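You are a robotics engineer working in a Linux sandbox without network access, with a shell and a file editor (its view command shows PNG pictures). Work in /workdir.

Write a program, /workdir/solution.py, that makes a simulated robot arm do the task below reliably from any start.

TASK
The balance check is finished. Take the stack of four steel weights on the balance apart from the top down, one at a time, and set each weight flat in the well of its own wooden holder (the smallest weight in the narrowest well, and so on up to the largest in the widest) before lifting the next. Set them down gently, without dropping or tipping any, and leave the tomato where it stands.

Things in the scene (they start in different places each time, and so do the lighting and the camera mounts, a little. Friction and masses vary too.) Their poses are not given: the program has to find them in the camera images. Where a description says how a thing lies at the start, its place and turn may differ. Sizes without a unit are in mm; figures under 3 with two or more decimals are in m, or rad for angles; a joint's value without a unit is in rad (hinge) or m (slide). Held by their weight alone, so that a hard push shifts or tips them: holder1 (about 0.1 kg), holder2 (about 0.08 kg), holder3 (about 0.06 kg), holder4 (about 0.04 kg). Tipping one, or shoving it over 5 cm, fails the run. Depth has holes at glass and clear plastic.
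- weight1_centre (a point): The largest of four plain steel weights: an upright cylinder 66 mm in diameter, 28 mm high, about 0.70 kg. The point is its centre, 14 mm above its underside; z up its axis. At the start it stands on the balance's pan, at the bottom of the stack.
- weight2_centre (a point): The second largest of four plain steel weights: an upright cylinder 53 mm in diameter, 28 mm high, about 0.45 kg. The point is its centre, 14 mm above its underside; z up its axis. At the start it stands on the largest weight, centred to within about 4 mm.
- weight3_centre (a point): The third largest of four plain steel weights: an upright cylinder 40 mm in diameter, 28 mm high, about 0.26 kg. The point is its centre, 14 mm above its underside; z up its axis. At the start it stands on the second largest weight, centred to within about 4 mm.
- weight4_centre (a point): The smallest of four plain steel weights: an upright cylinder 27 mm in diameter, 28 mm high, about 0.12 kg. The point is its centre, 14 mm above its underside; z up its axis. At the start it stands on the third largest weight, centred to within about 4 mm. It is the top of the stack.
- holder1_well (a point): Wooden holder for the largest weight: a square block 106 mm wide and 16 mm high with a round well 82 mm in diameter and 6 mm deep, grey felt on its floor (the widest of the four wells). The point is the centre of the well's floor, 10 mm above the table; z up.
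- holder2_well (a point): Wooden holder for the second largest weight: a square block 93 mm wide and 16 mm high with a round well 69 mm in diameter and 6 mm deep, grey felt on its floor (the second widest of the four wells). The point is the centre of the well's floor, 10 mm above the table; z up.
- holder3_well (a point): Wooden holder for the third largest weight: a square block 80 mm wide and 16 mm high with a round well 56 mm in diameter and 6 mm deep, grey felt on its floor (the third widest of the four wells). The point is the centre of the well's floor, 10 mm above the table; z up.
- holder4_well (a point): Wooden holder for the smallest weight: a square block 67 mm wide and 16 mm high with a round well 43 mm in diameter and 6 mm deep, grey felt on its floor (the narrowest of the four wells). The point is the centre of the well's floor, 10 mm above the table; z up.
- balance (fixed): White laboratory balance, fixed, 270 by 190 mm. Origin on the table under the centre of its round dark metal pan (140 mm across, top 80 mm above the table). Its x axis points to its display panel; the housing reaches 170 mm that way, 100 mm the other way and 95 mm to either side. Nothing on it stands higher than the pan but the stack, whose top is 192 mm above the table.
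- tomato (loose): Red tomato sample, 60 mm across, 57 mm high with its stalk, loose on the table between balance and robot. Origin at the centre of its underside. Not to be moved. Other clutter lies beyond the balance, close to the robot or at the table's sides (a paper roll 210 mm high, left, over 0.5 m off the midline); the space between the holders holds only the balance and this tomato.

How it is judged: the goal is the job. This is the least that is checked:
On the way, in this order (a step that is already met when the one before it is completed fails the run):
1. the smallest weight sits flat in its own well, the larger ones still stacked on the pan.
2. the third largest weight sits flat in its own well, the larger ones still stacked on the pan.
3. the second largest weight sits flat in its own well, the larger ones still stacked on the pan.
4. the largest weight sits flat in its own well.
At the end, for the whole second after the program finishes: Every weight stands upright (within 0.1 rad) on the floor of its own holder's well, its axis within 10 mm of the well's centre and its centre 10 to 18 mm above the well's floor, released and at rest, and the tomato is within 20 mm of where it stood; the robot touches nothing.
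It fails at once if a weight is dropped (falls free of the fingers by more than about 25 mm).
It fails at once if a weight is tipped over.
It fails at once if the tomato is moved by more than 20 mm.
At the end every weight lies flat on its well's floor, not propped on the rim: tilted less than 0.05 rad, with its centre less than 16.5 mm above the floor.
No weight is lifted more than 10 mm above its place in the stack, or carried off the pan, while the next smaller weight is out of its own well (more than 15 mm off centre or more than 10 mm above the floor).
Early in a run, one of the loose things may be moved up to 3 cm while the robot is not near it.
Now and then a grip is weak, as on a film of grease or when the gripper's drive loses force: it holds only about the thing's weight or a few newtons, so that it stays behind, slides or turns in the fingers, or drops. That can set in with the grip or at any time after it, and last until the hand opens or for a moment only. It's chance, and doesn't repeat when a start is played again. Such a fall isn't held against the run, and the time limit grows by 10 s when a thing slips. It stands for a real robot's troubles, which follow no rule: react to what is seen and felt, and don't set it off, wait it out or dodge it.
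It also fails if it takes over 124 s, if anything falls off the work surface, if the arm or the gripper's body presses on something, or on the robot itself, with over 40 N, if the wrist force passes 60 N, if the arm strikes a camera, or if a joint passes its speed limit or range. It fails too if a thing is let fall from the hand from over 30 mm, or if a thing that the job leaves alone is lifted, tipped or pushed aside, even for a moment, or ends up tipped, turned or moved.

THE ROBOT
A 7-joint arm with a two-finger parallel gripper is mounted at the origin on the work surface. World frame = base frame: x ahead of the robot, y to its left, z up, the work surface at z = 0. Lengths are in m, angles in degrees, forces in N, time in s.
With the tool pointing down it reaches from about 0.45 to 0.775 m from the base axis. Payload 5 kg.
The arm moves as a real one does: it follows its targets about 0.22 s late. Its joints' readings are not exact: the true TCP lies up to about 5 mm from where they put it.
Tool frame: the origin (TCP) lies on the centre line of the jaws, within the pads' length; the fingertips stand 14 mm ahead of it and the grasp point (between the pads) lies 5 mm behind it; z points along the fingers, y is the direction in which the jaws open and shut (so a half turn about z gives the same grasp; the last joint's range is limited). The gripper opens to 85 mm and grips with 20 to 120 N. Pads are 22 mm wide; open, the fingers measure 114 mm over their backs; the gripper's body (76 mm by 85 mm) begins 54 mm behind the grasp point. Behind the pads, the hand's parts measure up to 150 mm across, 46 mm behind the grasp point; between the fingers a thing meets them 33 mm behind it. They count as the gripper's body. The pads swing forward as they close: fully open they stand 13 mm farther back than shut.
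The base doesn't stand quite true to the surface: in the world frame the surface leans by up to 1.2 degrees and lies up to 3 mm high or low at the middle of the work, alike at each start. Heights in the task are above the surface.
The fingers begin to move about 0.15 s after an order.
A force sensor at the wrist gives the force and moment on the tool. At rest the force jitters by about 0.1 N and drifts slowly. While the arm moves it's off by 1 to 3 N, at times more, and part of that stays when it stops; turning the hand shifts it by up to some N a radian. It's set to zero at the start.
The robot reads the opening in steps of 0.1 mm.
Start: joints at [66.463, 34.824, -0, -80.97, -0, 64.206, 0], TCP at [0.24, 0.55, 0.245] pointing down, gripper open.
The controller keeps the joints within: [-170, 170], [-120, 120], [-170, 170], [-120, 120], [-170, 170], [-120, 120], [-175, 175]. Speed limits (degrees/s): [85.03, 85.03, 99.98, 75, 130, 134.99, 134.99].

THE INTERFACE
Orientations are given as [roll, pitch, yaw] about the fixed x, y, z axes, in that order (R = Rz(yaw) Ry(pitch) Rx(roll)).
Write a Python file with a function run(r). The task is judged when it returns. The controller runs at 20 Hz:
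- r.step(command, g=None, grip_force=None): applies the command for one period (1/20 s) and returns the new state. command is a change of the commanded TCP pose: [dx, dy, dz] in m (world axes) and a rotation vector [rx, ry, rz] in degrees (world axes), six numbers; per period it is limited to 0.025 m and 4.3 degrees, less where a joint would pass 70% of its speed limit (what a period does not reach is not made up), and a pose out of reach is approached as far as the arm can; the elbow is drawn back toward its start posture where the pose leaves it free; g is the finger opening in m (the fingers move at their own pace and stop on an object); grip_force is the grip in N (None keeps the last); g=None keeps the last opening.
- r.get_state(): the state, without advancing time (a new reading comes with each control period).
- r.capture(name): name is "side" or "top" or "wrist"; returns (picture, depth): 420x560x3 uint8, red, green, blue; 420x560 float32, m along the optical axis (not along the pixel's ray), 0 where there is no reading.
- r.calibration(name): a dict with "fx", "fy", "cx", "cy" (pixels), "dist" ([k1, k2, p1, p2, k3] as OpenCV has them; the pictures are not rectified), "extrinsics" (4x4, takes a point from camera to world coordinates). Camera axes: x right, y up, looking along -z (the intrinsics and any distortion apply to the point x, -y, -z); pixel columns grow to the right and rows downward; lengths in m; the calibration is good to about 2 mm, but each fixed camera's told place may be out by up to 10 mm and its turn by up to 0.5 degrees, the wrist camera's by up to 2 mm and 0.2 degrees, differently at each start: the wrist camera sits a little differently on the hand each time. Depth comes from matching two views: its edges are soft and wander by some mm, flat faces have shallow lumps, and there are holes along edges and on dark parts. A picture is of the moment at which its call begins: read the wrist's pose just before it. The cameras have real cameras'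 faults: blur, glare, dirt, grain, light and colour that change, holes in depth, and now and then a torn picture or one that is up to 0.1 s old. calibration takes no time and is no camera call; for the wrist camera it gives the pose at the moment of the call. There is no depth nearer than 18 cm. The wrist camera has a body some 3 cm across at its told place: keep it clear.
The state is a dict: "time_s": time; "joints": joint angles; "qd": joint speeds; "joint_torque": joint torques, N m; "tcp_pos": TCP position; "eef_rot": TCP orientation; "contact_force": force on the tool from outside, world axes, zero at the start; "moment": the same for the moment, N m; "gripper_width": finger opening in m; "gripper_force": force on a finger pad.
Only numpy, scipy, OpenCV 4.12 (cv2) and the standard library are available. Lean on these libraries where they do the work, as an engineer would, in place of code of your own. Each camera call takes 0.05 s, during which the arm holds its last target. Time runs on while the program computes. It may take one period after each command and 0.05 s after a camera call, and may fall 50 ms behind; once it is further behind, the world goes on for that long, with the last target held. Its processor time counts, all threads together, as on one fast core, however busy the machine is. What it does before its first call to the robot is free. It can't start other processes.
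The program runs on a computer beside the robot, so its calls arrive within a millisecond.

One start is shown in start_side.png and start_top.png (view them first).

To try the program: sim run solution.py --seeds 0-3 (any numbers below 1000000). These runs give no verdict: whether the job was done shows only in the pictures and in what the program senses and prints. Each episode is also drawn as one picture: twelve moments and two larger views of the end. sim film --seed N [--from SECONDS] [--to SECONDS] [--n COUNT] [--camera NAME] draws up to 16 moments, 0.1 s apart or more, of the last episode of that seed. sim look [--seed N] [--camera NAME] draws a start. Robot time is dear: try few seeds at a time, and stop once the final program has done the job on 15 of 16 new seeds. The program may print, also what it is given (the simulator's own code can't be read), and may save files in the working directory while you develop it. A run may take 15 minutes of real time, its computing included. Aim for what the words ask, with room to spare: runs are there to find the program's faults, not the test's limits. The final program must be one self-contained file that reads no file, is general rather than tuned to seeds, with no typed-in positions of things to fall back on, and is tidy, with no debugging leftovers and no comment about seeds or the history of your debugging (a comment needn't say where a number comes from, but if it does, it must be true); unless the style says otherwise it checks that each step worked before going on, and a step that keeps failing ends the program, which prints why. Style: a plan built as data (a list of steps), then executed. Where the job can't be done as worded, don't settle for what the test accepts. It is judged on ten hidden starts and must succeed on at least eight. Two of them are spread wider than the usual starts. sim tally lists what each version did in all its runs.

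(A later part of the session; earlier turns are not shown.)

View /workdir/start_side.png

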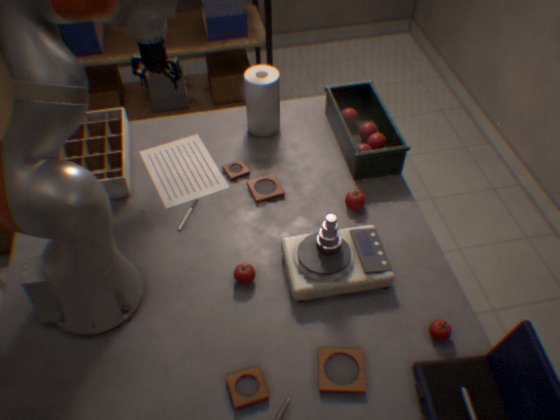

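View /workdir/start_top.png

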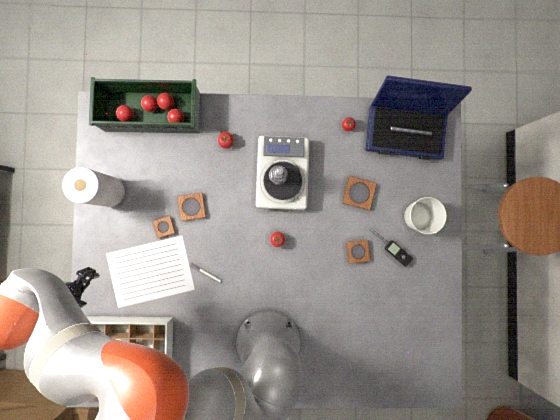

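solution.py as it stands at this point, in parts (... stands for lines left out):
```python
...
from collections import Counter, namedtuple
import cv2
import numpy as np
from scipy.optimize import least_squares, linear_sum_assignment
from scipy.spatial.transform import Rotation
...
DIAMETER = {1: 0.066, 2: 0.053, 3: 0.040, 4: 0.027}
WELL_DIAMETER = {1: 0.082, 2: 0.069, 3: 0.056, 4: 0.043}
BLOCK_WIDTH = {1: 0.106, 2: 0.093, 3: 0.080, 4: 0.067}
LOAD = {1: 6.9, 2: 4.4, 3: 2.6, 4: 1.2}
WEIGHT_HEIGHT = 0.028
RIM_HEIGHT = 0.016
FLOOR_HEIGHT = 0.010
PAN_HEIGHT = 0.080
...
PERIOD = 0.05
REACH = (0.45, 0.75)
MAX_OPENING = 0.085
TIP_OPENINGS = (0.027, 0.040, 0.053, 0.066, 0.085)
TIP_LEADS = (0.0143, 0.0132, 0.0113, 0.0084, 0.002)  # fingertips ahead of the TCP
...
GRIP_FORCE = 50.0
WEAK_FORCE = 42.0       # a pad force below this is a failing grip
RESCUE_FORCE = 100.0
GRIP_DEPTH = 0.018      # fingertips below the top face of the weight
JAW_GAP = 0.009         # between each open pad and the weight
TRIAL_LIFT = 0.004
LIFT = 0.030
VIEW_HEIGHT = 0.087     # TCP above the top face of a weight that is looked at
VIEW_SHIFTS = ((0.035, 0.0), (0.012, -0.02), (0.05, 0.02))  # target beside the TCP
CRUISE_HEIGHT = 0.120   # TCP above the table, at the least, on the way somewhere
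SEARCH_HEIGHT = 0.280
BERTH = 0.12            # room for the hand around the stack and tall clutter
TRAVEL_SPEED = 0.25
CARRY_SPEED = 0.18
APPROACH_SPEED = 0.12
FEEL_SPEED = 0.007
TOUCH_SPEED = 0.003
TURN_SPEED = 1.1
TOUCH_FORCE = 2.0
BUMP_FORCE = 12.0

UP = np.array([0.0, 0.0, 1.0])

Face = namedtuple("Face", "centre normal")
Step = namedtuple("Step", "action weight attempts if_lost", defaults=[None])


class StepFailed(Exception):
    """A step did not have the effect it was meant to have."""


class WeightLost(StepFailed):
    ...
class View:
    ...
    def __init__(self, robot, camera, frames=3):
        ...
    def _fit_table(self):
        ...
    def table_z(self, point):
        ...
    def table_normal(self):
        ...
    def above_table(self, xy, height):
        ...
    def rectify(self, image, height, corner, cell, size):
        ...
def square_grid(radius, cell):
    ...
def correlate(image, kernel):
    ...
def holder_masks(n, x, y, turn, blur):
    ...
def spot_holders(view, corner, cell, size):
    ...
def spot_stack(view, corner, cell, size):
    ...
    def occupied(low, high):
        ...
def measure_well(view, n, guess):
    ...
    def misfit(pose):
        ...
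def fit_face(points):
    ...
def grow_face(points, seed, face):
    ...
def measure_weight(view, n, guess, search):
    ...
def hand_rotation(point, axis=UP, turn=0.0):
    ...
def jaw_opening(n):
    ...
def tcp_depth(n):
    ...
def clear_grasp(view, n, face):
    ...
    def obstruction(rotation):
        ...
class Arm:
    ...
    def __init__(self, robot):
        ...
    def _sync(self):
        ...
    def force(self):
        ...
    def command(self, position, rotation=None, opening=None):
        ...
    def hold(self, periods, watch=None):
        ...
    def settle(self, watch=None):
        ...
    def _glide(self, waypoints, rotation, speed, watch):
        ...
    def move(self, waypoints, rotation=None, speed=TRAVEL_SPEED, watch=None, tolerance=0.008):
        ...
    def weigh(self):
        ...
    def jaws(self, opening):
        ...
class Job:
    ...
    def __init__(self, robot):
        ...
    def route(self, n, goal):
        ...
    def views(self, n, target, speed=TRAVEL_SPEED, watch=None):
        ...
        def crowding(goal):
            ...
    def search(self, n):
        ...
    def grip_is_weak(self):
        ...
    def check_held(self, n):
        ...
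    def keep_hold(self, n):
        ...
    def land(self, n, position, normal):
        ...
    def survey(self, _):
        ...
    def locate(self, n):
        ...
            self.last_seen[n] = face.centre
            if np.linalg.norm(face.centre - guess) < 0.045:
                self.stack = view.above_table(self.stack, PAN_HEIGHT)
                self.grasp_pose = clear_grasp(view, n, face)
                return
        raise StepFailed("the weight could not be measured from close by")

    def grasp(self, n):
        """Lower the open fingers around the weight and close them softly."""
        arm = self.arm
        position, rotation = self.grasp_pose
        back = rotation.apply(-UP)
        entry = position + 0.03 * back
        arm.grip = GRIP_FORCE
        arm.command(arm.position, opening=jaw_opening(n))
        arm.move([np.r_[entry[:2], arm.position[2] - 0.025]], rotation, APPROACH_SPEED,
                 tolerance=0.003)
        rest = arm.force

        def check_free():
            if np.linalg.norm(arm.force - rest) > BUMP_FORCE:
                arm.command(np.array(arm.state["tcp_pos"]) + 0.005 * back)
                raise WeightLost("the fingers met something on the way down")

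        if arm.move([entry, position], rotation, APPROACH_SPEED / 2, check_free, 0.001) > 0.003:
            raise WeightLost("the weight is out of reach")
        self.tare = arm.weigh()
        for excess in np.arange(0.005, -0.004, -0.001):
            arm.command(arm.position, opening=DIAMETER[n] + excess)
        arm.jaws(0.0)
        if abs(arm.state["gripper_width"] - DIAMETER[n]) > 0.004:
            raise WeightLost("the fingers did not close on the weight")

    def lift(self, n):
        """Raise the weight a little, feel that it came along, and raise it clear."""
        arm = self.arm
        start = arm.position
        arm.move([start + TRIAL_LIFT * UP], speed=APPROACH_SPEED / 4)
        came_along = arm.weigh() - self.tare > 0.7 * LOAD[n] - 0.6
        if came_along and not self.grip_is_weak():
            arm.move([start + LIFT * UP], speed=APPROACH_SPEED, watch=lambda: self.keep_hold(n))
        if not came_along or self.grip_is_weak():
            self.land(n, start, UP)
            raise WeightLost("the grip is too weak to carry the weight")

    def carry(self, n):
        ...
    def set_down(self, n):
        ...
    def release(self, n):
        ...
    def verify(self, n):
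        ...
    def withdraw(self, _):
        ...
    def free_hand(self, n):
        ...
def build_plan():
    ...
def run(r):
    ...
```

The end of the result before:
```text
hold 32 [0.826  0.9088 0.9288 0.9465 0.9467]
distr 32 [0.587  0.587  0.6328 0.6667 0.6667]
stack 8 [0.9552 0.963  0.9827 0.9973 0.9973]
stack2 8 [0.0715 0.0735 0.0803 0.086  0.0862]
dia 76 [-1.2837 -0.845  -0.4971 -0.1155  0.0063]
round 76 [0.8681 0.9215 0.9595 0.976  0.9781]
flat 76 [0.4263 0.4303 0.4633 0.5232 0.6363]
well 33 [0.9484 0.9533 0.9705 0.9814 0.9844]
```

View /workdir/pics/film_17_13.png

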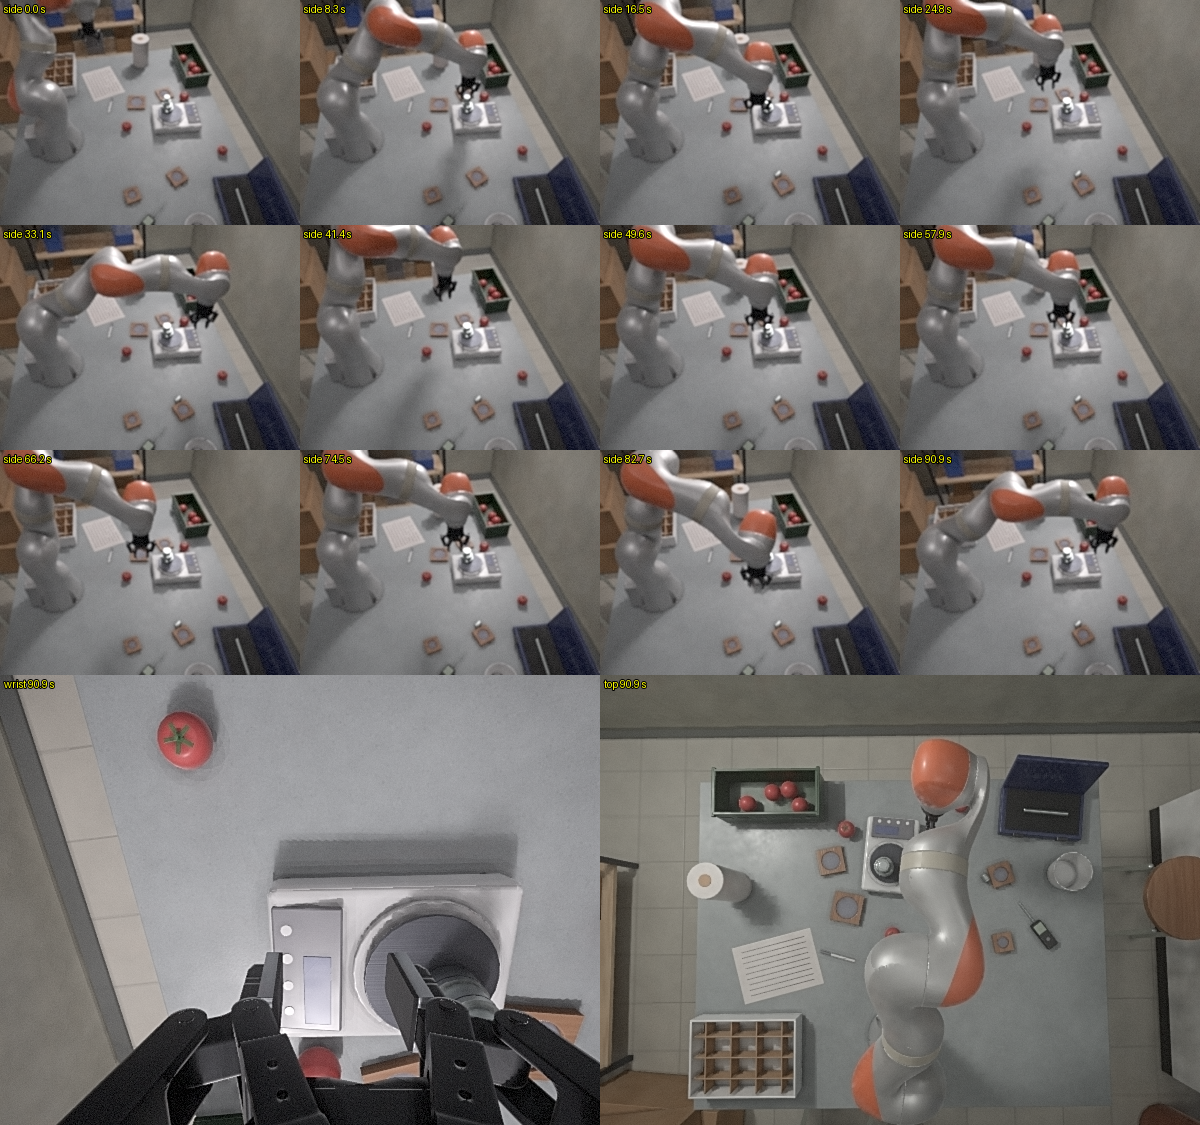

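```bash
cd /workdir; sim run solution.py --seeds 100-107
```

```text
seed 100: ran (91.86 s, 0.11 s of it while the program computed)
  peaks (forces smoothed over 0.04 s; joint_speed as a share of its limit): {'wrist_N': 13.6, 'joint_speed': 0.34}
  printed:
    All four weights are seated in their wells.
seed 101: ran (102.83 s, 0.08 s of it while the program computed)
  peaks (forces smoothed over 0.04 s; joint_speed as a share of its limit): {'wrist_N': 14.8, 'joint_speed': 0.38}
  printed:
    lift (weight 3) failed: the grip is too weak to carry the weight
    All four weights are seated in their wells.
seed 102: ran (89.96 s, 0.11 s of it while the program computed)
  peaks (forces smoothed over 0.04 s; joint_speed as a share of its limit): {'wrist_N': 17.51, 'joint_speed': 0.46}
  printed:
    All four weights are seated in their wells.
seed 103: ran (93.72 s, 0.12 s of it while the program computed)
  peaks (forces smoothed over 0.04 s; joint_speed as a share of its limit): {'wrist_N': 16.35, 'joint_speed': 0.32}
  printed:
    All four weights are seated in their wells.
seed 104: ran (123.45 s, 0.1 s of it while the program computed)
  peaks (forces smoothed over 0.04 s; joint_speed as a share of its limit): {'wrist_N': 18.14, 'joint_speed': 0.33}
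  printed:
    lift (weight 4) failed: the grip is too weak to carry the weight
    lift (weight 4) failed: the grip is too weak to carry the weight
    lift (weight 4) failed: the grip is too weak to carry the weight
    All four weights are seated in their wells.
seed 105: ran (88.23 s, 0.08 s of it while the program computed)
  peaks (forces smoothed over 0.04 s; joint_speed as a share of its limit): {'wrist_N': 16.92, 'joint_speed': 0.5}
  printed:
    All four weights are seated in their wells.
seed 106: ran (89.4 s, 0.1 s of it while the program computed)
  peaks (forces smoothed over 0.04 s; joint_speed as a share of its limit): {'wrist_N': 13.91, 'joint_speed': 0.53}
  printed:
    All four weights are seated in their wells.
seed 107: ran (108.74 s, 0.09 s of it while the program computed)
  peaks (forces smoothed over 0.04 s; joint_speed as a share of its limit): {'wrist_N': 16.42, 'joint_speed': 0.37}
  printed:
    lift (weight 4) failed: the grip is too weak to carry the weight
    lift (weight 4) failed: the grip is too weak to carry the weight
    All four weights are seated in their wells.
seed 100 drawn, picture: /workdir/pics/film_25_100.png
seed 101 drawn, picture: /workdir/pics/film_25_101.png
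seed 102 drawn, picture: /workdir/pics/film_25_102.png
seed 103 drawn, picture: /workdir/pics/film_25_103.png
seed 104 drawn, picture: /workdir/pics/film_25_104.png
seed 105 drawn, picture: /workdir/pics/film_25_105.png
seed 106 drawn, picture: /workdir/pics/film_25_106.png
seed 107 drawn, picture: /workdir/pics/film_25_107.png
8 run
```

```bash
cd /workdir; cat solution.py tail.py - > dev.py <<'E'
_bp=build_plan
def build_plan(): return [s._replace(attempts=1) for s in _bp()[:4]]
E
sim run dev.py --seeds 104 > o.txt;  sim run dev.py --seeds 107 >> o.txt; cat o.txt; for d in $(grep -o '/workdir/d/r[0-9]*' o.txt); do python3 -c "
import pickle
log=pickle.load(open('$d/log','rb'))
i=[k for k,_ in log].index(('lift',4))
for k,s in log[i-30:i+60:2]: print(k,round(s['time_s'],2),s['tcp_pos'][2].round(4),round(s['gripper_width'],4),round(s['gripper_force'],1),s['contact_force'].round(1))
"; done;  python3 -c "
import pickle
log=pickle.load(open('d/r17079303/log','rb'))
i=[k for k,_ in log].index(('lift',1))
for k,s in log[i-6:i+30:3]: print(k,round(s['time_s'],2),s['tcp_pos'][2].round(4),round(s['gripper_width'],4),round(s['gripper_force'],1),s['contact_force'].round(1))"
```

```text
seed 104: ran (14.01 s, 0.11 s of it while the program computed)
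  peaks (forces smoothed over 0.04 s; joint_speed as a share of its limit): {'wrist_N': 5.91, 'joint_speed': 0.28}
  printed:
    All four weights are seated in their wells.
    /workdir/d/r18559641
seed 104 drawn, picture: /workdir/pics/film_26_104.png
1 run
seed 107: ran (14.19 s, 0.09 s of it while the program computed)
  peaks (forces smoothed over 0.04 s; joint_speed as a share of its limit): {'wrist_N': 6.24, 'joint_speed': 0.32}
  printed:
    All four weights are seated in their wells.
    /workdir/d/r18574730
seed 107 drawn, picture: /workdir/pics/film_27_107.png
1 run
('grasp', 4) 9.06 0.1847 0.045 0.0 [-0.6 -0.2  0. ]
('grasp', 4) 9.16 0.1847 0.045 0.0 [-0.6 -0.1  0.1]
('grasp', 4) 9.26 0.1847 0.045 0.0 [-0.5 -0.   0.3]
('grasp', 4) 9.36 0.1847 0.045 0.0 [-0.7  0.  -0. ]
('grasp', 4) 9.46 0.1847 0.045 0.0 [-0.6 -0.1 -0. ]
('grasp', 4) 9.56 0.1847 0.045 0.0 [-0.7 -0.1  0.1]
('grasp', 4) 9.66 0.1847 0.045 0.0 [-0.4  0.  -0.1]
('grasp', 4) 9.76 0.1847 0.045 0.0 [-0.5 -0.1  0.1]
('grasp', 4) 9.86 0.1847 0.045 0.0 [-0.5 -0.   0.2]
('grasp', 4) 9.96 0.1847 0.0321 0.0 [-0.5 -0.1  0.1]
('grasp', 4) 10.06 0.1847 0.029 0.0 [-0.7 -0.1  0.1]
('grasp', 4) 10.16 0.1847 0.027 0.1 [-0.4 -0.2  0.5]
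('grasp', 4) 10.26 0.1849 0.0257 32.1 [-1.4 -0.   4. ]
('grasp', 4) 10.36 0.1849 0.0252 48.7 [-1.7 -0.1  5.8]
('grasp', 4) 10.46 0.1849 0.0252 48.7 [-1.6 -0.1  6. ]
('lift', 4) 10.56 0.1849 0.0252 48.7 [-1.5 -0.1  5.8]
('lift', 4) 10.66 0.185 0.0252 48.7 [-1.7 -0.1  5.5]
('lift', 4) 10.76 0.185 0.0252 49.0 [-1.  -0.2  0.7]
('lift', 4) 10.86 0.1854 0.025 49.1 [-0.7 -0.1 -1.4]
('lift', 4) 10.96 0.1865 0.025 49.1 [-0.1 -0.1 -1.2]
('lift', 4) 11.06 0.1875 0.025 49.1 [-0.6  0.4 -1.1]
('lift', 4) 11.16 0.1882 0.025 49.1 [-0.4  0.3 -1.4]
('lift', 4) 11.26 0.1885 0.025 49.1 [-0.5  0.2 -1.4]
('lift', 4) 11.36 0.1886 0.025 49.1 [-0.6  0.1 -1.5]
('lift', 4) 11.46 0.1886 0.025 49.1 [-0.6  0.1 -1.6]
('lift', 4) 11.56 0.1887 0.025 49.1 [-0.6  0.2 -1.6]
('lift', 4) 11.66 0.1887 0.025 49.1 [-0.6  0.4 -1.4]
('lift', 4) 11.76 0.1887 0.025 49.1 [-0.7  0.2 -1.5]
('lift', 4) 11.86 0.1887 0.025 49.1 [-0.5  0.3 -1.5]
('lift', 4) 11.96 0.1889 0.025 49.1 [-0.8  0.5 -1.8]
('lift', 4) 12.06 0.1903 0.025 49.1 [-1.   0.1 -2.2]
('lift', 4) 12.16 0.1941 0.025 49.1 [-0.5  0.3 -2.1]
('lift', 4) 12.26 0.2003 0.025 49.1 [-0.1  0.3 -1.6]
('lift', 4) 12.36 0.2065 0.025 49.1 [-0.2 -0.2 -0.7]
('lift', 4) 12.46 0.2109 0.025 49.1 [-0.9 -0.  -0.6]
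('lift', 4) 12.56 0.2132 0.025 49.1 [-0.5  0.2 -1.1]
('lift', 4) 12.66 0.2141 0.025 49.1 [-0.6  0.3 -1.2]
('grasp', 4) 9.19 0.1839 0.045 0.0 [-0.2  0.7 -0. ]
('grasp', 4) 9.29 0.1839 0.045 0.0 [-0.2  0.7  0.1]
('grasp', 4) 9.39 0.1839 0.045 0.0 [-0.1  0.8  0.2]
('grasp', 4) 9.49 0.1839 0.045 0.0 [-0.3  0.7  0.1]
('grasp', 4) 9.59 0.1839 0.045 0.0 [-0.2  0.7  0.1]
('grasp', 4) 9.69 0.1839 0.045 0.0 [-0.2  0.5  0.1]
('grasp', 4) 9.79 0.1839 0.045 0.0 [-0.2  0.7  0. ]
('grasp', 4) 9.89 0.1839 0.045 0.0 [-0.2  0.8  0.1]
('grasp', 4) 9.99 0.1839 0.045 0.0 [-0.2  0.7 -0.1]
('grasp', 4) 10.09 0.1839 0.0321 0.0 [-0.2  0.7  0. ]
('grasp', 4) 10.19 0.1839 0.029 0.0 [-0.2  0.7  0.1]
('grasp', 4) 10.29 0.1839 0.027 0.2 [-1.   0.5  0.4]
('grasp', 4) 10.39 0.1841 0.0257 33.0 [-1.5  0.7  4.3]
('grasp', 4) 10.49 0.1841 0.0252 48.7 [-1.8  0.6  6.2]
('grasp', 4) 10.59 0.1841 0.0252 48.7 [-1.6  0.6  6. ]
('lift', 4) 10.69 0.1841 0.0252 48.7 [-2.   0.8  6.1]
('lift', 4) 10.79 0.1842 0.0252 48.7 [-1.7  0.7  5.5]
('lift', 4) 10.89 0.1842 0.0252 49.0 [-0.6  0.8  0.6]
('lift', 4) 10.99 0.1847 0.0252 49.1 [-0.4  0.8 -1.5]
('lift', 4) 11.09 0.1857 0.0252 49.1 [-0.3  0.7 -1.4]
('lift', 4) 11.19 0.1867 0.0252 49.1 [-0.4  0.9 -1.3]
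('lift', 4) 11.29 0.1874 0.0252 49.1 [-0.3  0.9 -1.7]
('lift', 4) 11.39 0.1877 0.0252 49.1 [-0.2  0.8 -1.6]
('lift', 4) 11.49 0.1878 0.0252 49.1 [-0.1  0.7 -1.6]
('lift', 4) 11.59 0.1878 0.0252 49.1 [-0.2  0.8 -1.3]
('lift', 4) 11.69 0.1879 0.0252 49.1 [-0.2  0.7 -1.5]
('lift', 4) 11.79 0.1879 0.0252 49.1 [-0.1  0.8 -1.5]
('lift', 4) 11.89 0.1879 0.0252 49.1 [-0.2  0.7 -1.5]
('lift', 4) 11.99 0.1879 0.0252 49.1 [-0.2  0.7 -1.5]
('lift', 4) 12.09 0.1881 0.0252 49.1 [-0.5  0.7 -1.7]
('lift', 4) 12.19 0.1895 0.0252 49.1 [-0.3  1.  -2.1]
('lift', 4) 12.29 0.1933 0.0252 49.1 [-0.2  0.8 -2.4]
('lift', 4) 12.39 0.1995 0.0252 49.1 [-0.6  1.3 -1.5]
('lift', 4) 12.49 0.2058 0.0252 49.1 [ 0.1  0.8 -0.8]
('lift', 4) 12.59 0.2101 0.0252 49.1 [-0.4  1.1 -1.2]
('lift', 4) 12.69 0.2124 0.0252 49.1 [-0.3  0.7 -1.1]
('lift', 4) 12.79 0.2133 0.0252 49.1 [-0.2  0.6 -1.2]
('lift', 4) 12.89 0.2137 0.0252 49.1 [-0.1  0.7 -1.3]
('grasp', 1) 85.14 0.0971 0.0647 38.8 [-3.  -1.  11.6]
('grasp', 1) 85.29 0.0972 0.0644 51.2 [-4.  -1.2 15. ]
('lift', 1) 85.44 0.0972 0.0644 51.2 [-4.2 -1.1 15.1]
('lift', 1) 85.59 0.0972 0.0644 51.5 [-3.6 -1.1 12.8]
('lift', 1) 85.74 0.0975 0.0641 56.3 [-0.  -1.2 -5.9]
('lift', 1) 85.89 0.0988 0.0641 53.4 [-0.9 -1.2 -3.6]
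('lift', 1) 86.04 0.1 0.0641 50.8 [-1.  -1.1 -3.4]
('lift', 1) 86.19 0.1004 0.0644 42.8 [-1.3 -1.1 -3. ]
('lift', 1) 86.34 0.1005 0.0644 42.5 [-1.3 -1.1 -3.2]
('lift', 1) 86.49 0.1006 0.064 55.1 [-1.6 -1.  -0.4]
('lift', 1) 86.64 0.1006 0.0698 0.0 [-0.9 -1.   0.4]
('lift', 1) 86.79 0.1007 0.084 0.0 [-0.8 -1.   0.2]
```

```bash
cd /workdir; cat solution.py tail.py - > dev.py <<'E'
def _w(self):
    print('gf',round(self.arm.state['gripper_force'],1),'load',round(-self.arm.force[2]-self.tare,2),'tare',round(self.tare,2)); return True
Job.grip_is_weak=_w
E
sim run dev.py --seeds 104
```

View /workdir/pics/film_25_104.png

```text
seed 104: ran (39.08 s, 0.08 s of it while the program computed)
  peaks (forces smoothed over 0.04 s; joint_speed as a share of its limit): {'wrist_N': 6.4, 'joint_speed': 0.28}
  printed:
    gf 49.1 load 1.54 tare -0.09
    gf 49.1 load 1.54 tare -0.09
    w4 [0.6236 0.0328 0.1884] w=25.2 gf=49 gpk=6 FAIL at 12.83 [0.6235 0.0328 0.185 ]
    lift (weight 4) failed: the grip is too weak to carry the weight
    gf 49.1 load 1.16 tare 0.04
    gf 49.1 load 1.16 tare 0.04
    w4 [0.6246 0.0326 0.1885] w=25.2 gf=49 gpk=6 FAIL at 21.18 [0.6246 0.0324 0.1849]
    lift (weight 4) failed: the grip is too weak to carry the weight
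    gf 49.1 load 0.96 tare 0.09
    gf 49.1 load 0.96 tare 0.09
    w4 [0.6254 0.0326 0.1885] w=25.2 gf=49 gpk=6 FAIL at 29.48 [0.6254 0.0323 0.1848]
    lift (weight 4) failed: the grip is too weak to carry the weight
    gf 49.1 load 1.46 tare -0.18
    gf 49.1 load 1.46 tare -0.18
    w4 [0.6264 0.0327 0.1884] w=25.2 gf=49 gpk=6 FAIL at 37.78 [0.6264 0.0324 0.1848]
    Giving up: lift (weight 4) failed 4 times: the grip is too weak to carry the weight
    /workdir/d/r18623394
seed 104 drawn, picture: /workdir/pics/film_28_104.png
1 run
```

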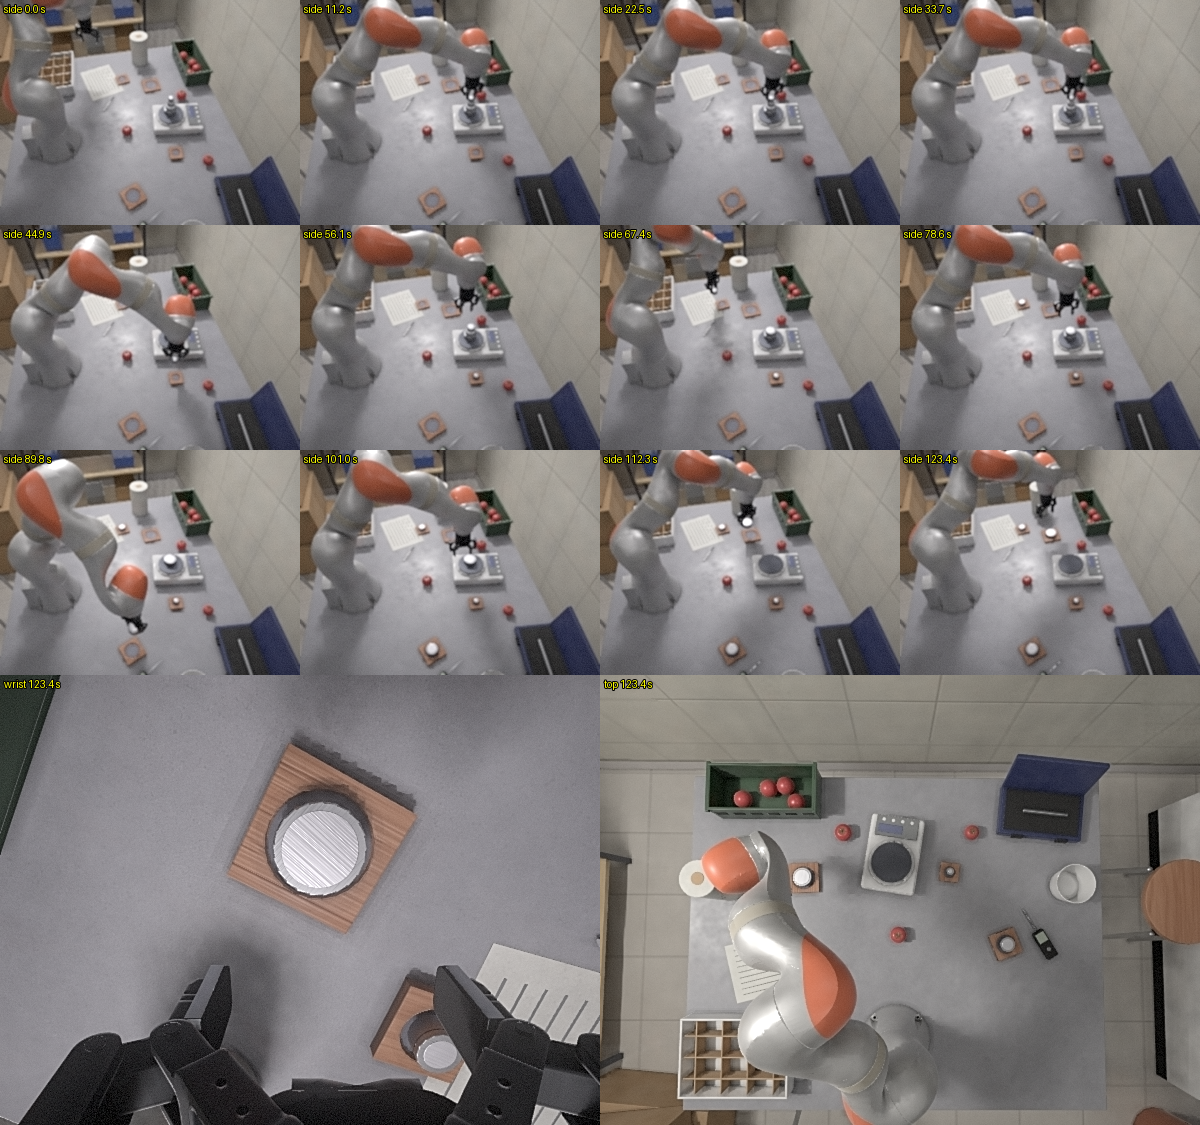

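```bash
cd /workdir; cat ed.py - > e4.py <<'E'
rep('"action weight attempts if_lost", defaults=[None]','"action weight attempts if_failed if_lost"')
rep("TRAVEL_SPEED = 0.25","TRAVEL_SPEED = 0.30"); rep("CARRY_SPEED = 0.18","CARRY_SPEED = 0.20"); rep("TURN_SPEED = 1.1","TURN_SPEED = 1.3")
between("    def grasp(self, n):","        rest = arm.force",'''    def align(self, n):
        """Bring the open fingers over the weight."""
        arm = self.arm
        position, rotation = self.grasp_pose
        back = rotation.apply(-UP)
        entry = position + 0.03 * back
        arm.command(arm.position, opening=jaw_opening(n))
        if (rotation * arm.rotation.inv()).magnitude() > 0.1:
            arm.move([np.r_[entry[:2], arm.position[2]]], rotation, APPROACH_SPEED)
        over = np.r_[entry[:2], max(arm.position[2] - 0.02, entry[2])]
        if arm.move([over, entry], rotation, APPROACH_SPEED, tolerance=0.003) > 0.004:
            raise StepFailed("the weight is out of reach")

    def grasp(self, n):
        """Lower the open fingers around the weight and close them softly."""
        arm = self.arm
        position, rotation = self.grasp_pose
        arm.grip = GRIP_FORCE
''')
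between('                arm.command(np.array(arm.state["tcp_pos"]) + 0.005',"        self.tare = arm.weigh()",'''                arm.command(np.array(arm.state["tcp_pos"]) + 0.005 * UP)
                raise WeightLost("the fingers met something on the way down")

        if arm.move([position], rotation, APPROACH_SPEED / 2, check_free, 0.001) > 0.003:
            raise StepFailed("the weight is out of reach")
''')
between("        came_along = ","    def carry",'''        load = arm.weigh() - self.tare
        came_along = load > 0.7 * LOAD[n] - 0.6
        if came_along and not self.grip_is_weak():
            arm.move([start + LIFT * UP], speed=APPROACH_SPEED, watch=lambda: self.keep_hold(n))
        if not came_along or self.grip_is_weak():
            pad_force = arm.state["gripper_force"]
            self.land(n, start, UP)
            self.free_hand(n)
            raise StepFailed(f"the grip is weak (pads {pad_force:.0f} N, load {load:.1f} N)")

''')
between("def build_plan",None,'''def build_plan():
    """The job as steps: what to do, how often to try, and where to go on after trouble."""
    handling = [
        # action, attempts, if it fails, if the weight is lost
        ("locate", 2, "locate", None),
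        ("align", 2, "locate", None),
        ("grasp", 3, "locate", "locate"),
        ("lift", 6, "grasp", "locate"),
        ("carry", 3, "carry", "locate"),
        ("set_down", 3, "carry", "verify"),
        ("release", 3, "release", None),
        ("verify", 3, "verify", "locate"),
    ]
    plan = [Step("survey", None, 4, "survey", None)]
    for n in sorted(DIAMETER, key=DIAMETER.get):
        plan += [Step(action, n, *policy) for action, *policy in handling]
    return plan + [Step("withdraw", None, 1, None, None)]


def run(r):
    job, plan, failures, index = Job(r), build_plan(), Counter(), 0
    while index < len(plan):
        step = plan[index]
        try:
            getattr(job, step.action)(step.weight)
            index += 1
        except StepFailed as reason:
            name = step.action + (f" (weight {step.weight})" if step.weight else "")
            failures[step] += 1
            if failures[step] == step.attempts:
                print(f"Giving up: {name} failed {step.attempts} times: {reason}")
                return
            print(f"{name} failed: {reason}")
            resume = step.if_failed
            if isinstance(reason, WeightLost):
                job.free_hand(step.weight)
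                resume = step.if_lost
            index = [(s.action, s.weight) for s in plan].index((resume, step.weight))
    print("All four weights are seated in their wells.")
''')
open('solution.py','w').write(s)
E
python3 e4.py; sim run solution.py --seeds 200-207
```

```text
seed 200: ran (89.83 s, 0.12 s of it while the program computed)
  peaks (forces smoothed over 0.04 s; joint_speed as a share of its limit): {'wrist_N': 15.7, 'joint_speed': 0.45}
  printed:
    All four weights are seated in their wells.
seed 201: ran (88.42 s, 0.12 s of it while the program computed)
  peaks (forces smoothed over 0.04 s; joint_speed as a share of its limit): {'wrist_N': 13.54, 'joint_speed': 0.4}
  printed:
    All four weights are seated in their wells.
seed 202: ran (90.28 s, 0.12 s of it while the program computed)
  peaks (forces smoothed over 0.04 s; joint_speed as a share of its limit): {'wrist_N': 18.24, 'joint_speed': 0.4}
  printed:
    All four weights are seated in their wells.
seed 203: ran (90.91 s, 0.11 s of it while the program computed)
  peaks (forces smoothed over 0.04 s; joint_speed as a share of its limit): {'wrist_N': 15.57, 'joint_speed': 0.34}
  printed:
    All four weights are seated in their wells.
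seed 204: ran (86.63 s, 0.07 s of it while the program computed)
  peaks (forces smoothed over 0.04 s; joint_speed as a share of its limit): {'wrist_N': 16.68, 'joint_speed': 0.32}
  printed:
    All four weights are seated in their wells.
seed 205: ran (88.92 s, 0.12 s of it while the program computed)
  peaks (forces smoothed over 0.04 s; joint_speed as a share of its limit): {'wrist_N': 16.97, 'joint_speed': 0.45}
  printed:
    All four weights are seated in their wells.
seed 206: ran (87.81 s, 0.11 s of it while the program computed)
  peaks (forces smoothed over 0.04 s; joint_speed as a share of its limit): {'wrist_N': 17.23, 'joint_speed': 0.52}
  printed:
    All four weights are seated in their wells.
seed 207: ran (87.24 s, 0.09 s of it while the program computed)
  peaks (forces smoothed over 0.04 s; joint_speed as a share of its limit): {'wrist_N': 16.98, 'joint_speed': 0.49}
  printed:
    All four weights are seated in their wells.
seed 200 drawn, picture: /workdir/pics/film_36_200.png
seed 201 drawn, picture: /workdir/pics/film_36_201.png
seed 202 drawn, picture: /workdir/pics/film_36_202.png
seed 203 drawn, picture: /workdir/pics/film_36_203.png
seed 204 drawn, picture: /workdir/pics/film_36_204.png
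seed 205 drawn, picture: /workdir/pics/film_36_205.png
seed 206 drawn, picture: /workdir/pics/film_36_206.png
seed 207 drawn, picture: /workdir/pics/film_36_207.png
8 run
```

```bash
cd /workdir; sim run solution.py --seeds 208-215; python3 -c "
import cv2,glob,numpy as np
im=[cv2.imread(glob.glob(f'pics/film_*_{s}.png')[0])[760:1010,680:1120] for s in range(200,216)]
cv2.imwrite('m.png',np.vstack([np.hstack(im[i:i+4]) for i in range(0,16,4)]))"
```

View /workdir/m.png

```text
seed 208: ran (90.31 s, 0.11 s of it while the program computed)
  peaks (forces smoothed over 0.04 s; joint_speed as a share of its limit): {'wrist_N': 15.32, 'joint_speed': 0.4}
  printed:
    All four weights are seated in their wells.
seed 209: ran (97.31 s, 0.11 s of it while the program computed)
  peaks (forces smoothed over 0.04 s; joint_speed as a share of its limit): {'wrist_N': 16.72, 'joint_speed': 0.5}
  printed:
    lift (weight 4) failed: the grip is weak (pads 8 N, load 0.5 N)
    lift (weight 3) failed: the grip is weak (pads 23 N, load 1.9 N)
    All four weights are seated in their wells.
seed 210: ran (88.92 s, 0.12 s of it while the program computed)
  peaks (forces smoothed over 0.04 s; joint_speed as a share of its limit): {'wrist_N': 16.53, 'joint_speed': 0.37}
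  printed:
    All four weights are seated in their wells.
seed 211: ran (89.85 s, 0.1 s of it while the program computed)
  peaks (forces smoothed over 0.04 s; joint_speed as a share of its limit): {'wrist_N': 15.46, 'joint_speed': 0.32}
  printed:
    All four weights are seated in their wells.
seed 212: ran (89.48 s, 0.07 s of it while the program computed)
  peaks (forces smoothed over 0.04 s; joint_speed as a share of its limit): {'wrist_N': 16.06, 'joint_speed': 0.45}
  printed:
    All four weights are seated in their wells.
seed 213: ran (84.16 s, 0.11 s of it while the program computed)
  peaks (forces smoothed over 0.04 s; joint_speed as a share of its limit): {'wrist_N': 16.1, 'joint_speed': 0.47}
  printed:
    All four weights are seated in their wells.
seed 214: ran (95.51 s, 0.11 s of it while the program computed)
  peaks (forces smoothed over 0.04 s; joint_speed as a share of its limit): {'wrist_N': 17.08, 'joint_speed': 0.31}
  printed:
    lift (weight 4) failed: the grip is weak (pads 5 N, load 0.9 N)
    All four weights are seated in their wells.
seed 215: ran (87.95 s, 0.1 s of it while the program computed)
  peaks (forces smoothed over 0.04 s; joint_speed as a share of its limit): {'wrist_N': 14.15, 'joint_speed': 0.41}
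  printed:
    All four weights are seated in their wells.
seed 208 drawn, picture: /workdir/pics/film_44_208.png
seed 209 drawn, picture: /workdir/pics/film_44_209.png
seed 210 drawn, picture: /workdir/pics/film_44_210.png
seed 211 drawn, picture: /workdir/pics/film_44_211.png
seed 212 drawn, picture: /workdir/pics/film_44_212.png
seed 213 drawn, picture: /workdir/pics/film_44_213.png
seed 214 drawn, picture: /workdir/pics/film_44_214.png
seed 215 drawn, picture: /workdir/pics/film_44_215.png
8 run
```

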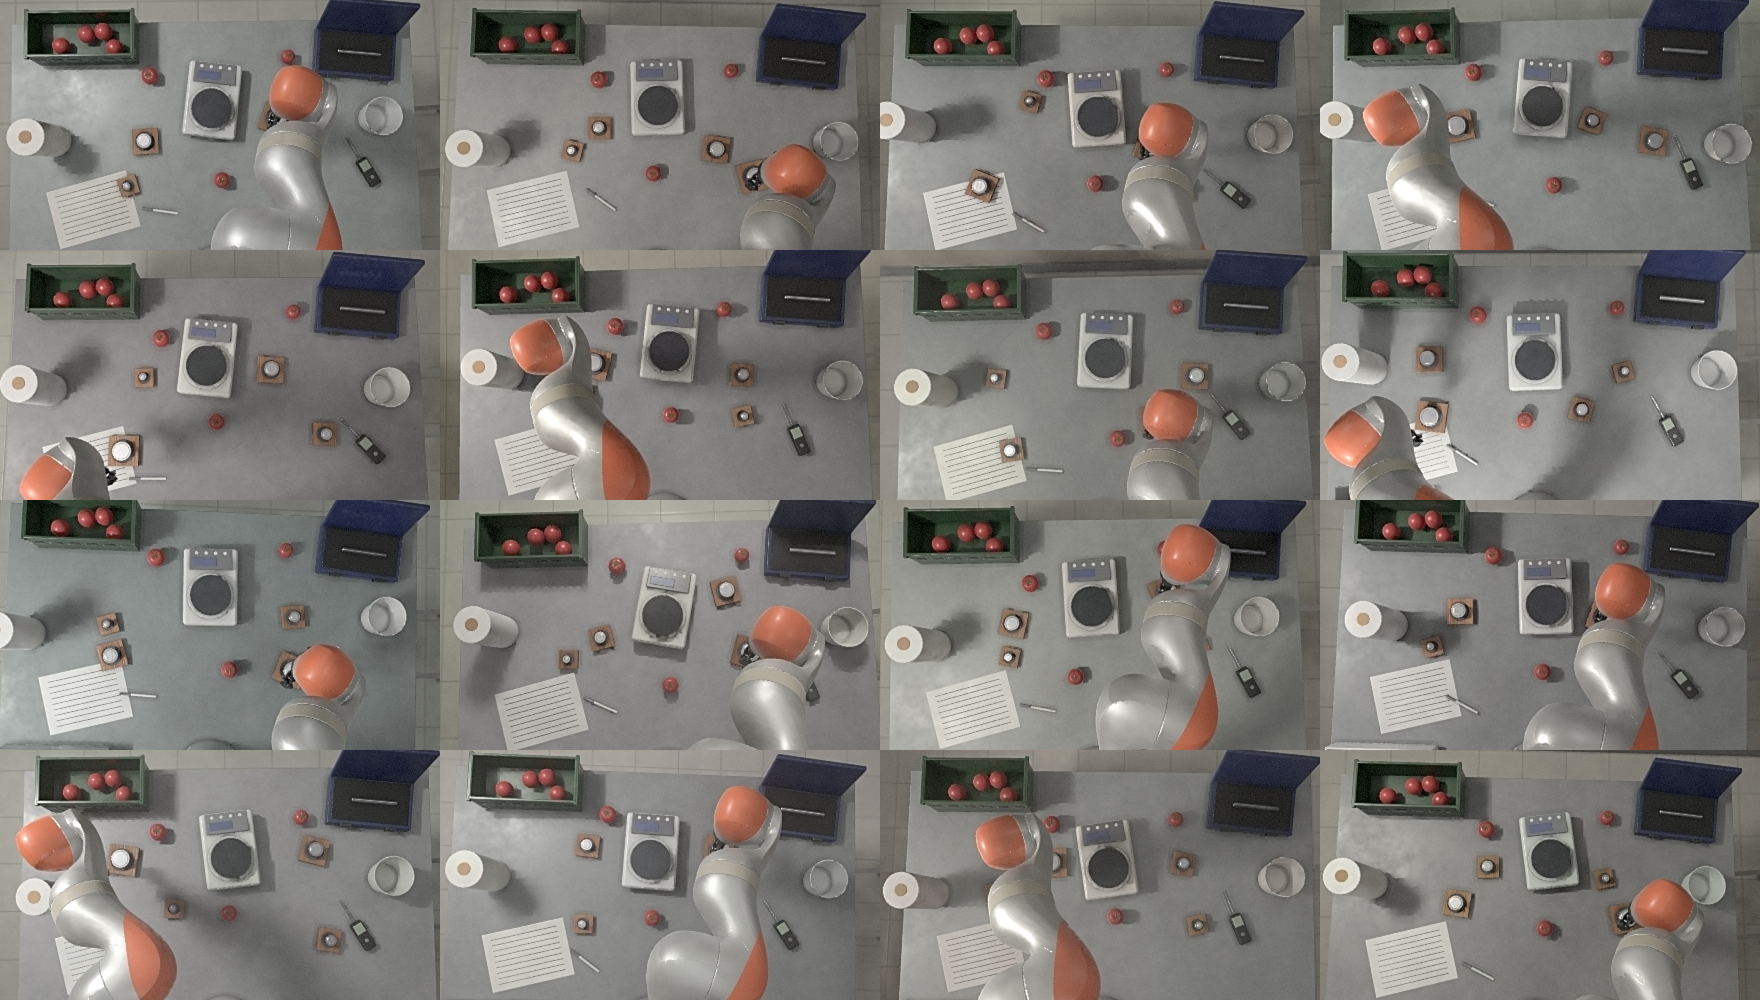

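```bash
cd /workdir; sim tally; rm -rf d e?.py ed.py dev*.py inj.py tail.py probe.py base.py off.py show.py v.py o.txt m*.png __pycache__; sed -n '1,75p;/^class Job/,$p' solution.py; ls
```

```text
version 1, probe.py: 1 runs, on seeds 1; peak wrist force 0 N, highest fall 0 mm, largest shift of a thing to be left alone 0 mm
version 2, probe.py: 2 runs, on seeds 1-2; peak wrist force 27 N, highest fall 0 mm, largest shift of a thing to be left alone 0 mm
version 3, dev.py: 4 runs, on seeds 0-3; peak wrist force 29 N, highest fall 0 mm, largest shift of a thing to be left alone 0 mm
version 4, dev.py: 6 runs, on seeds 4-9; peak wrist force 16 N, highest fall 0 mm, largest shift of a thing to be left alone 0 mm
version 5, devinj.py: 4 runs, on seeds 10-13; peak wrist force 18 N, highest fall 146 mm, largest shift of a thing to be left alone 56 mm
version 6, solution.py: 8 runs, on seeds 100-107; peak wrist force 18 N, highest fall 0 mm, largest shift of a thing to be left alone 0 mm
version 7, dev.py: 2 runs, on seeds 104,107; peak wrist force 6 N, highest fall 0 mm, largest shift of a thing to be left alone 0 mm
version 8, dev.py: 1 runs, on seeds 104; peak wrist force 6 N, highest fall 0 mm, largest shift of a thing to be left alone 0 mm
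version 9, solution.py as it stands: 16 runs, on seeds 200-215; peak wrist force 18 N, highest fall 0 mm, largest shift of a thing to be left alone 0 mm
"""Unstack four steel weights from a balance and seat each in its own holder.

A fixed camera finds the stack and the holders roughly. The wrist camera's depth
measures each weight before it is gripped, each well before it is filled, and
the result afterwards. The job is the list of steps made by build_plan().
Lengths are in m, forces in N, angles in rad unless marked otherwise.
"""
from collections import Counter, namedtuple

import cv2
import numpy as np
from scipy.optimize import least_squares, linear_sum_assignment
from scipy.spatial.transform import Rotation

cv2.setNumThreads(1)

# The things. Weights and holders are numbered from the largest to the smallest.
DIAMETER = {1: 0.066, 2: 0.053, 3: 0.040, 4: 0.027}
WELL_DIAMETER = {1: 0.082, 2: 0.069, 3: 0.056, 4: 0.043}
BLOCK_WIDTH = {1: 0.106, 2: 0.093, 3: 0.080, 4: 0.067}
LOAD = {1: 6.9, 2: 4.4, 3: 2.6, 4: 1.2}
WEIGHT_HEIGHT = 0.028
RIM_HEIGHT = 0.016
FLOOR_HEIGHT = 0.010
PAN_HEIGHT = 0.080

# The robot.
PERIOD = 0.05
REACH = (0.45, 0.75)
MAX_OPENING = 0.085
TIP_OPENINGS = (0.027, 0.040, 0.053, 0.066, 0.085)
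TIP_LEADS = (0.0143, 0.0132, 0.0113, 0.0084, 0.002)  # fingertips ahead of the TCP

# The handling.
GRIP_FORCE = 50.0
WEAK_FORCE = 42.0       # a pad force below this is a failing grip
RESCUE_FORCE = 100.0
GRIP_DEPTH = 0.018      # fingertips below the top face of the weight
JAW_GAP = 0.009         # between each open pad and the weight
TRIAL_LIFT = 0.004
LIFT = 0.030
VIEW_HEIGHT = 0.087     # TCP above the top face of a weight that is looked at
VIEW_SHIFTS = ((0.035, 0.0), (0.012, -0.02), (0.05, 0.02))  # target beside the TCP
CRUISE_HEIGHT = 0.120   # TCP above the table, at the least, on the way somewhere
SEARCH_HEIGHT = 0.280
BERTH = 0.12            # room for the hand around the stack and tall clutter
TRAVEL_SPEED = 0.30
CARRY_SPEED = 0.20
APPROACH_SPEED = 0.12
FEEL_SPEED = 0.007
TOUCH_SPEED = 0.003
TURN_SPEED = 1.3
TOUCH_FORCE = 2.0
BUMP_FORCE = 12.0

UP = np.array([0.0, 0.0, 1.0])

Face = namedtuple("Face", "centre normal")
Step = namedtuple("Step", "action weight attempts if_failed if_lost")


class StepFailed(Exception):
    """A step did not have the effect it was meant to have."""


class WeightLost(StepFailed):
    """The weight is neither in the fingers nor where it belongs."""


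# ---------------------------------------------------------------- perception

class View:
    """Averaged frames of a still camera, as world points over the table plane."""

    def __init__(self, robot, camera, frames=3):
class Job:
    """What is known of the scene, and the steps of the plan."""

    def __init__(self, robot):
        self.robot = robot
        self.arm = Arm(robot)
        self.stack = None       # foot of the stack
        self.holders = {}       # centre of each well's floor
        self.clutter = None     # x, y of points on other tall things
        self.last_seen = {}     # top of each weight, where last seen or felt
        self.grasp_pose = None
        self.seat_pose = None
        self.seat = None        # top face of the current weight once it is in its well
        self.tare = 0.0

    def route(self, n, goal):
        """Waypoints to a goal: up first, and high near the stack, the goal included."""
        start = self.arm.position.copy()
        start[2] = max(start[2], self.stack[2] - PAN_HEIGHT + CRUISE_HEIGHT)
        line = np.linspace(start, goal, 50)
        near = np.linalg.norm(line[:, :2] - self.stack[:2], axis=1) < BERTH
        if not near.any():
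            return [start, goal]
        line[near, 2] = np.maximum(line[near, 2],
                                   self.stack[2] + n * WEIGHT_HEIGHT - tcp_depth(n) + LIFT)
        return [*line[:1], *line[near][[0, -1]], line[-1]]

    def views(self, n, target, speed=TRAVEL_SPEED, watch=None):
        """Wrist views of a point from slightly different places, the roomiest first."""
        def crowding(goal):
            return -np.linalg.norm(self.clutter - goal[:2], axis=1).min(initial=BERTH)

        rotation = hand_rotation(target)
        goals = [target + VIEW_HEIGHT * UP - rotation.apply([*s, 0]) for s in VIEW_SHIFTS]
        for goal in sorted(goals, key=crowding):
            self.arm.move(self.route(n, goal), rotation, speed, watch)
            yield View(self.robot, "wrist")

    def search(self, n):
        """Look for a stray weight from high up, around where it was last."""
        guess = self.last_seen[n]
        z = self.stack[2] - PAN_HEIGHT + SEARCH_HEIGHT
        for outward, around in ((0, 0), (0, 0.45), (0, -0.35), (-0.2, 0), (0.2, 0)):
            radius = np.clip(np.hypot(*guess[:2]) + outward, *REACH)
            bearing = np.arctan2(guess[1], guess[0]) + around
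            goal = np.array([radius * np.cos(bearing), radius * np.sin(bearing), z])
            self.arm.move([np.r_[self.arm.position[:2], z], goal], hand_rotation(goal))
            face = measure_weight(View(self.robot, "wrist"), n, goal, 0.3)
            if face:
                self.last_seen[n] = face.centre
                return
        raise StepFailed("no upright weight of this size is in sight")

    def grip_is_weak(self):
        return self.arm.state["gripper_force"] < WEAK_FORCE

    def check_held(self, n):
        """Keep track of the weight in the fingers."""
        if self.arm.state["gripper_width"] < DIAMETER[n] - 0.012:
            raise WeightLost("the weight has slipped out of the fingers")
        self.last_seen[n] = np.array(self.arm.state["tcp_pos"]) + tcp_depth(n) * UP

    def keep_hold(self, n):
        """Watch a weight in the air, and squeeze harder if the grip weakens."""
        self.check_held(n)
        if self.grip_is_weak():
            self.arm.grip = RESCUE_FORCE

    def land(self, n, position, normal):
        """Lower the weight until the wrist feels it land, or the TCP is just past a position."""
        arm = self.arm
        gap = (arm.position - position) @ normal
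        loads = [arm.force[2]]
        while loads[-1] - np.median(loads[-20:]) < TOUCH_FORCE and gap > -0.003:
            gap -= PERIOD * (FEEL_SPEED if gap > 0.002 else TOUCH_SPEED)
            arm.command(position + gap * normal)
            self.check_held(n)
            loads.append(arm.force[2])
        arm.command(np.r_[arm.position[:2], arm.state["tcp_pos"][2]])

    def survey(self, _):
        """Find the stack, the holders and tall clutter with a fixed camera."""
        grid = np.array([0.1, -0.7]), 0.003, (260, 467)
        reasons = []
        for camera in ("top", "side"):
            try:
                view = View(self.robot, camera)
                self.holders, self.stack = spot_holders(view, *grid), spot_stack(view, *grid)
                break
            except StepFailed as reason:
                reasons.append(f"{camera} camera: {reason}")
        else:
            raise StepFailed("; ".join(reasons))
        tall = np.uint8((view.height > 0.1) & (view.height < 0.225))
        tall = view.points[cv2.morphologyEx(tall, cv2.MORPH_OPEN, np.ones((3, 3))) > 0][:, :2]
        self.clutter = tall[np.linalg.norm(tall - self.stack[:2], axis=1) > BERTH]
        self.last_seen = {n: self.stack + n * WEIGHT_HEIGHT * UP for n in DIAMETER}

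    def locate(self, n):
        """Measure the weight from close by and choose the grasp."""
        for _ in range(3):
            guess = self.last_seen[n]
            for view in self.views(n, guess):
                face = measure_weight(view, n, guess, 0.3)
                if face:
                    break
            else:
                self.search(n)
                continue
            self.last_seen[n] = face.centre
            if np.linalg.norm(face.centre - guess) < 0.045:
                self.stack = view.above_table(self.stack, PAN_HEIGHT)
                self.grasp_pose = clear_grasp(view, n, face)
                return
        raise StepFailed("the weight could not be measured from close by")

    def align(self, n):
        """Bring the open fingers over the weight."""
        arm = self.arm
        position, rotation = self.grasp_pose
        back = rotation.apply(-UP)
        entry = position + 0.03 * back
        arm.command(arm.position, opening=jaw_opening(n))
        if (rotation * arm.rotation.inv()).magnitude() > 0.1:
            arm.move([np.r_[entry[:2], arm.position[2]]], rotation, APPROACH_SPEED)
        over = np.r_[entry[:2], max(arm.position[2] - 0.02, entry[2])]
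        if arm.move([over, entry], rotation, APPROACH_SPEED, tolerance=0.003) > 0.004:
            raise StepFailed("the weight is out of reach")

    def grasp(self, n):
        """Lower the open fingers around the weight and close them softly."""
        arm = self.arm
        position, rotation = self.grasp_pose
        arm.grip = GRIP_FORCE
        rest = arm.force

        def check_free():
            if np.linalg.norm(arm.force - rest) > BUMP_FORCE:
                arm.command(np.array(arm.state["tcp_pos"]) + 0.005 * UP)
                raise WeightLost("the fingers met something on the way down")

        if arm.move([position], rotation, APPROACH_SPEED / 2, check_free, 0.001) > 0.003:
            raise StepFailed("the weight is out of reach")
        self.tare = arm.weigh()
        for excess in np.arange(0.005, -0.004, -0.001):
            arm.command(arm.position, opening=DIAMETER[n] + excess)
        arm.jaws(0.0)
        if abs(arm.state["gripper_width"] - DIAMETER[n]) > 0.004:
            raise WeightLost("the fingers did not close on the weight")

    def lift(self, n):
        """Raise the weight a little, feel that it came along, and raise it clear."""
        arm = self.arm
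        start = arm.position
        arm.move([start + TRIAL_LIFT * UP], speed=APPROACH_SPEED / 4)
        load = arm.weigh() - self.tare
        came_along = load > 0.7 * LOAD[n] - 0.6
        if came_along and not self.grip_is_weak():
            arm.move([start + LIFT * UP], speed=APPROACH_SPEED, watch=lambda: self.keep_hold(n))
        if not came_along or self.grip_is_weak():
            pad_force = arm.state["gripper_force"]
            self.land(n, start, UP)
            self.free_hand(n)
            raise StepFailed(f"the grip is weak (pads {pad_force:.0f} N, load {load:.1f} N)")

    def carry(self, n):
        """Bring the weight over its holder and measure the well."""
        target = self.holders[n] + WEIGHT_HEIGHT * UP
        for view in self.views(n, target, CARRY_SPEED, lambda: self.keep_hold(n)):
            floor = measure_well(view, n, self.holders[n])
            if floor:
                self.holders[n] = floor.centre
                self.seat = Face(floor.centre + WEIGHT_HEIGHT * floor.normal, floor.normal)
                self.seat_pose = clear_grasp(view, n, self.seat)
                return
        raise StepFailed("the well was not found")

    def set_down(self, n):
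        """Lower the weight into the well, the last stretch by feel."""
        (seated, rotation), normal = self.seat_pose, self.seat.normal
        gap = GRIP_DEPTH + 0.002  # a weight that has slid in the fingers lands early
        miss = self.arm.move([seated + 0.065 * normal, seated + gap * normal], rotation,
                             APPROACH_SPEED, lambda: self.keep_hold(n), 0.002)
        if miss > 0.004:
            raise StepFailed("the well is out of reach")
        self.land(n, seated, normal)

    def release(self, n):
        """Open the fingers."""
        self.arm.jaws(jaw_opening(n))
        if self.arm.state["gripper_width"] < DIAMETER[n] + JAW_GAP:
            raise StepFailed("the fingers did not open")

    def verify(self, n):
        """See that the weight lies flat on the floor of its well."""
        for view in self.views(n, self.seat.centre):
            face = measure_weight(view, n, self.seat.centre, 0.15)
            if face:
                self.last_seen[n] = face.centre
                error = face.centre - self.seat.centre
                tilt = np.linalg.norm(np.cross(face.normal, view.table_normal()))
                if np.hypot(*error[:2]) > 0.008 or abs(error[2]) > 0.002 or tilt > 0.05:
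                    raise WeightLost(f"the weight is {np.round(1000 * error, 1)} mm off its "
                                     f"seat and tilted by {tilt:.2f} rad")
                return
        raise WeightLost("the weight is not seen in its well")

    def withdraw(self, _):
        """Leave the hand well clear of everything."""
        self.arm.move([self.arm.position + 0.03 * UP])

    def free_hand(self, n):
        """Stop, and open the fingers that no longer carry the weight."""
        self.arm.jaws(jaw_opening(n))
        self.arm.settle()


def build_plan():
    """The job as steps: what to do, how often to try, and where to go on after trouble."""
    handling = [
        # action, attempts, if it fails, if the weight is lost
        ("locate", 2, "locate", None),
        ("align", 2, "locate", None),
        ("grasp", 3, "locate", "locate"),
        ("lift", 6, "grasp", "locate"),
        ("carry", 3, "carry", "locate"),
        ("set_down", 3, "carry", "verify"),
        ("release", 3, "release", None),
        ("verify", 3, "verify", "locate"),
    ]
    plan = [Step("survey", None, 4, "survey", None)]
    for n in sorted(DIAMETER, key=DIAMETER.get):
        plan += [Step(action, n, *policy) for action, *policy in handling]
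    return plan + [Step("withdraw", None, 1, None, None)]


def run(r):
    job, plan, failures, index = Job(r), build_plan(), Counter(), 0
    while index < len(plan):
        step = plan[index]
        try:
            getattr(job, step.action)(step.weight)
            index += 1
        except StepFailed as reason:
            name = step.action + (f" (weight {step.weight})" if step.weight else "")
            failures[step] += 1
            if failures[step] == step.attempts:
                print(f"Giving up: {name} failed {step.attempts} times: {reason}")
                return
            print(f"{name} failed: {reason}")
            resume = step.if_failed
            if isinstance(reason, WeightLost):
                job.free_hand(step.weight)
                resume = step.if_lost
            index = [(s.action, s.weight) for s in plan].index((resume, step.weight))
    print("All four weights are seated in their wells.")
pics
solution.py
start_side.png
start_top.png
```

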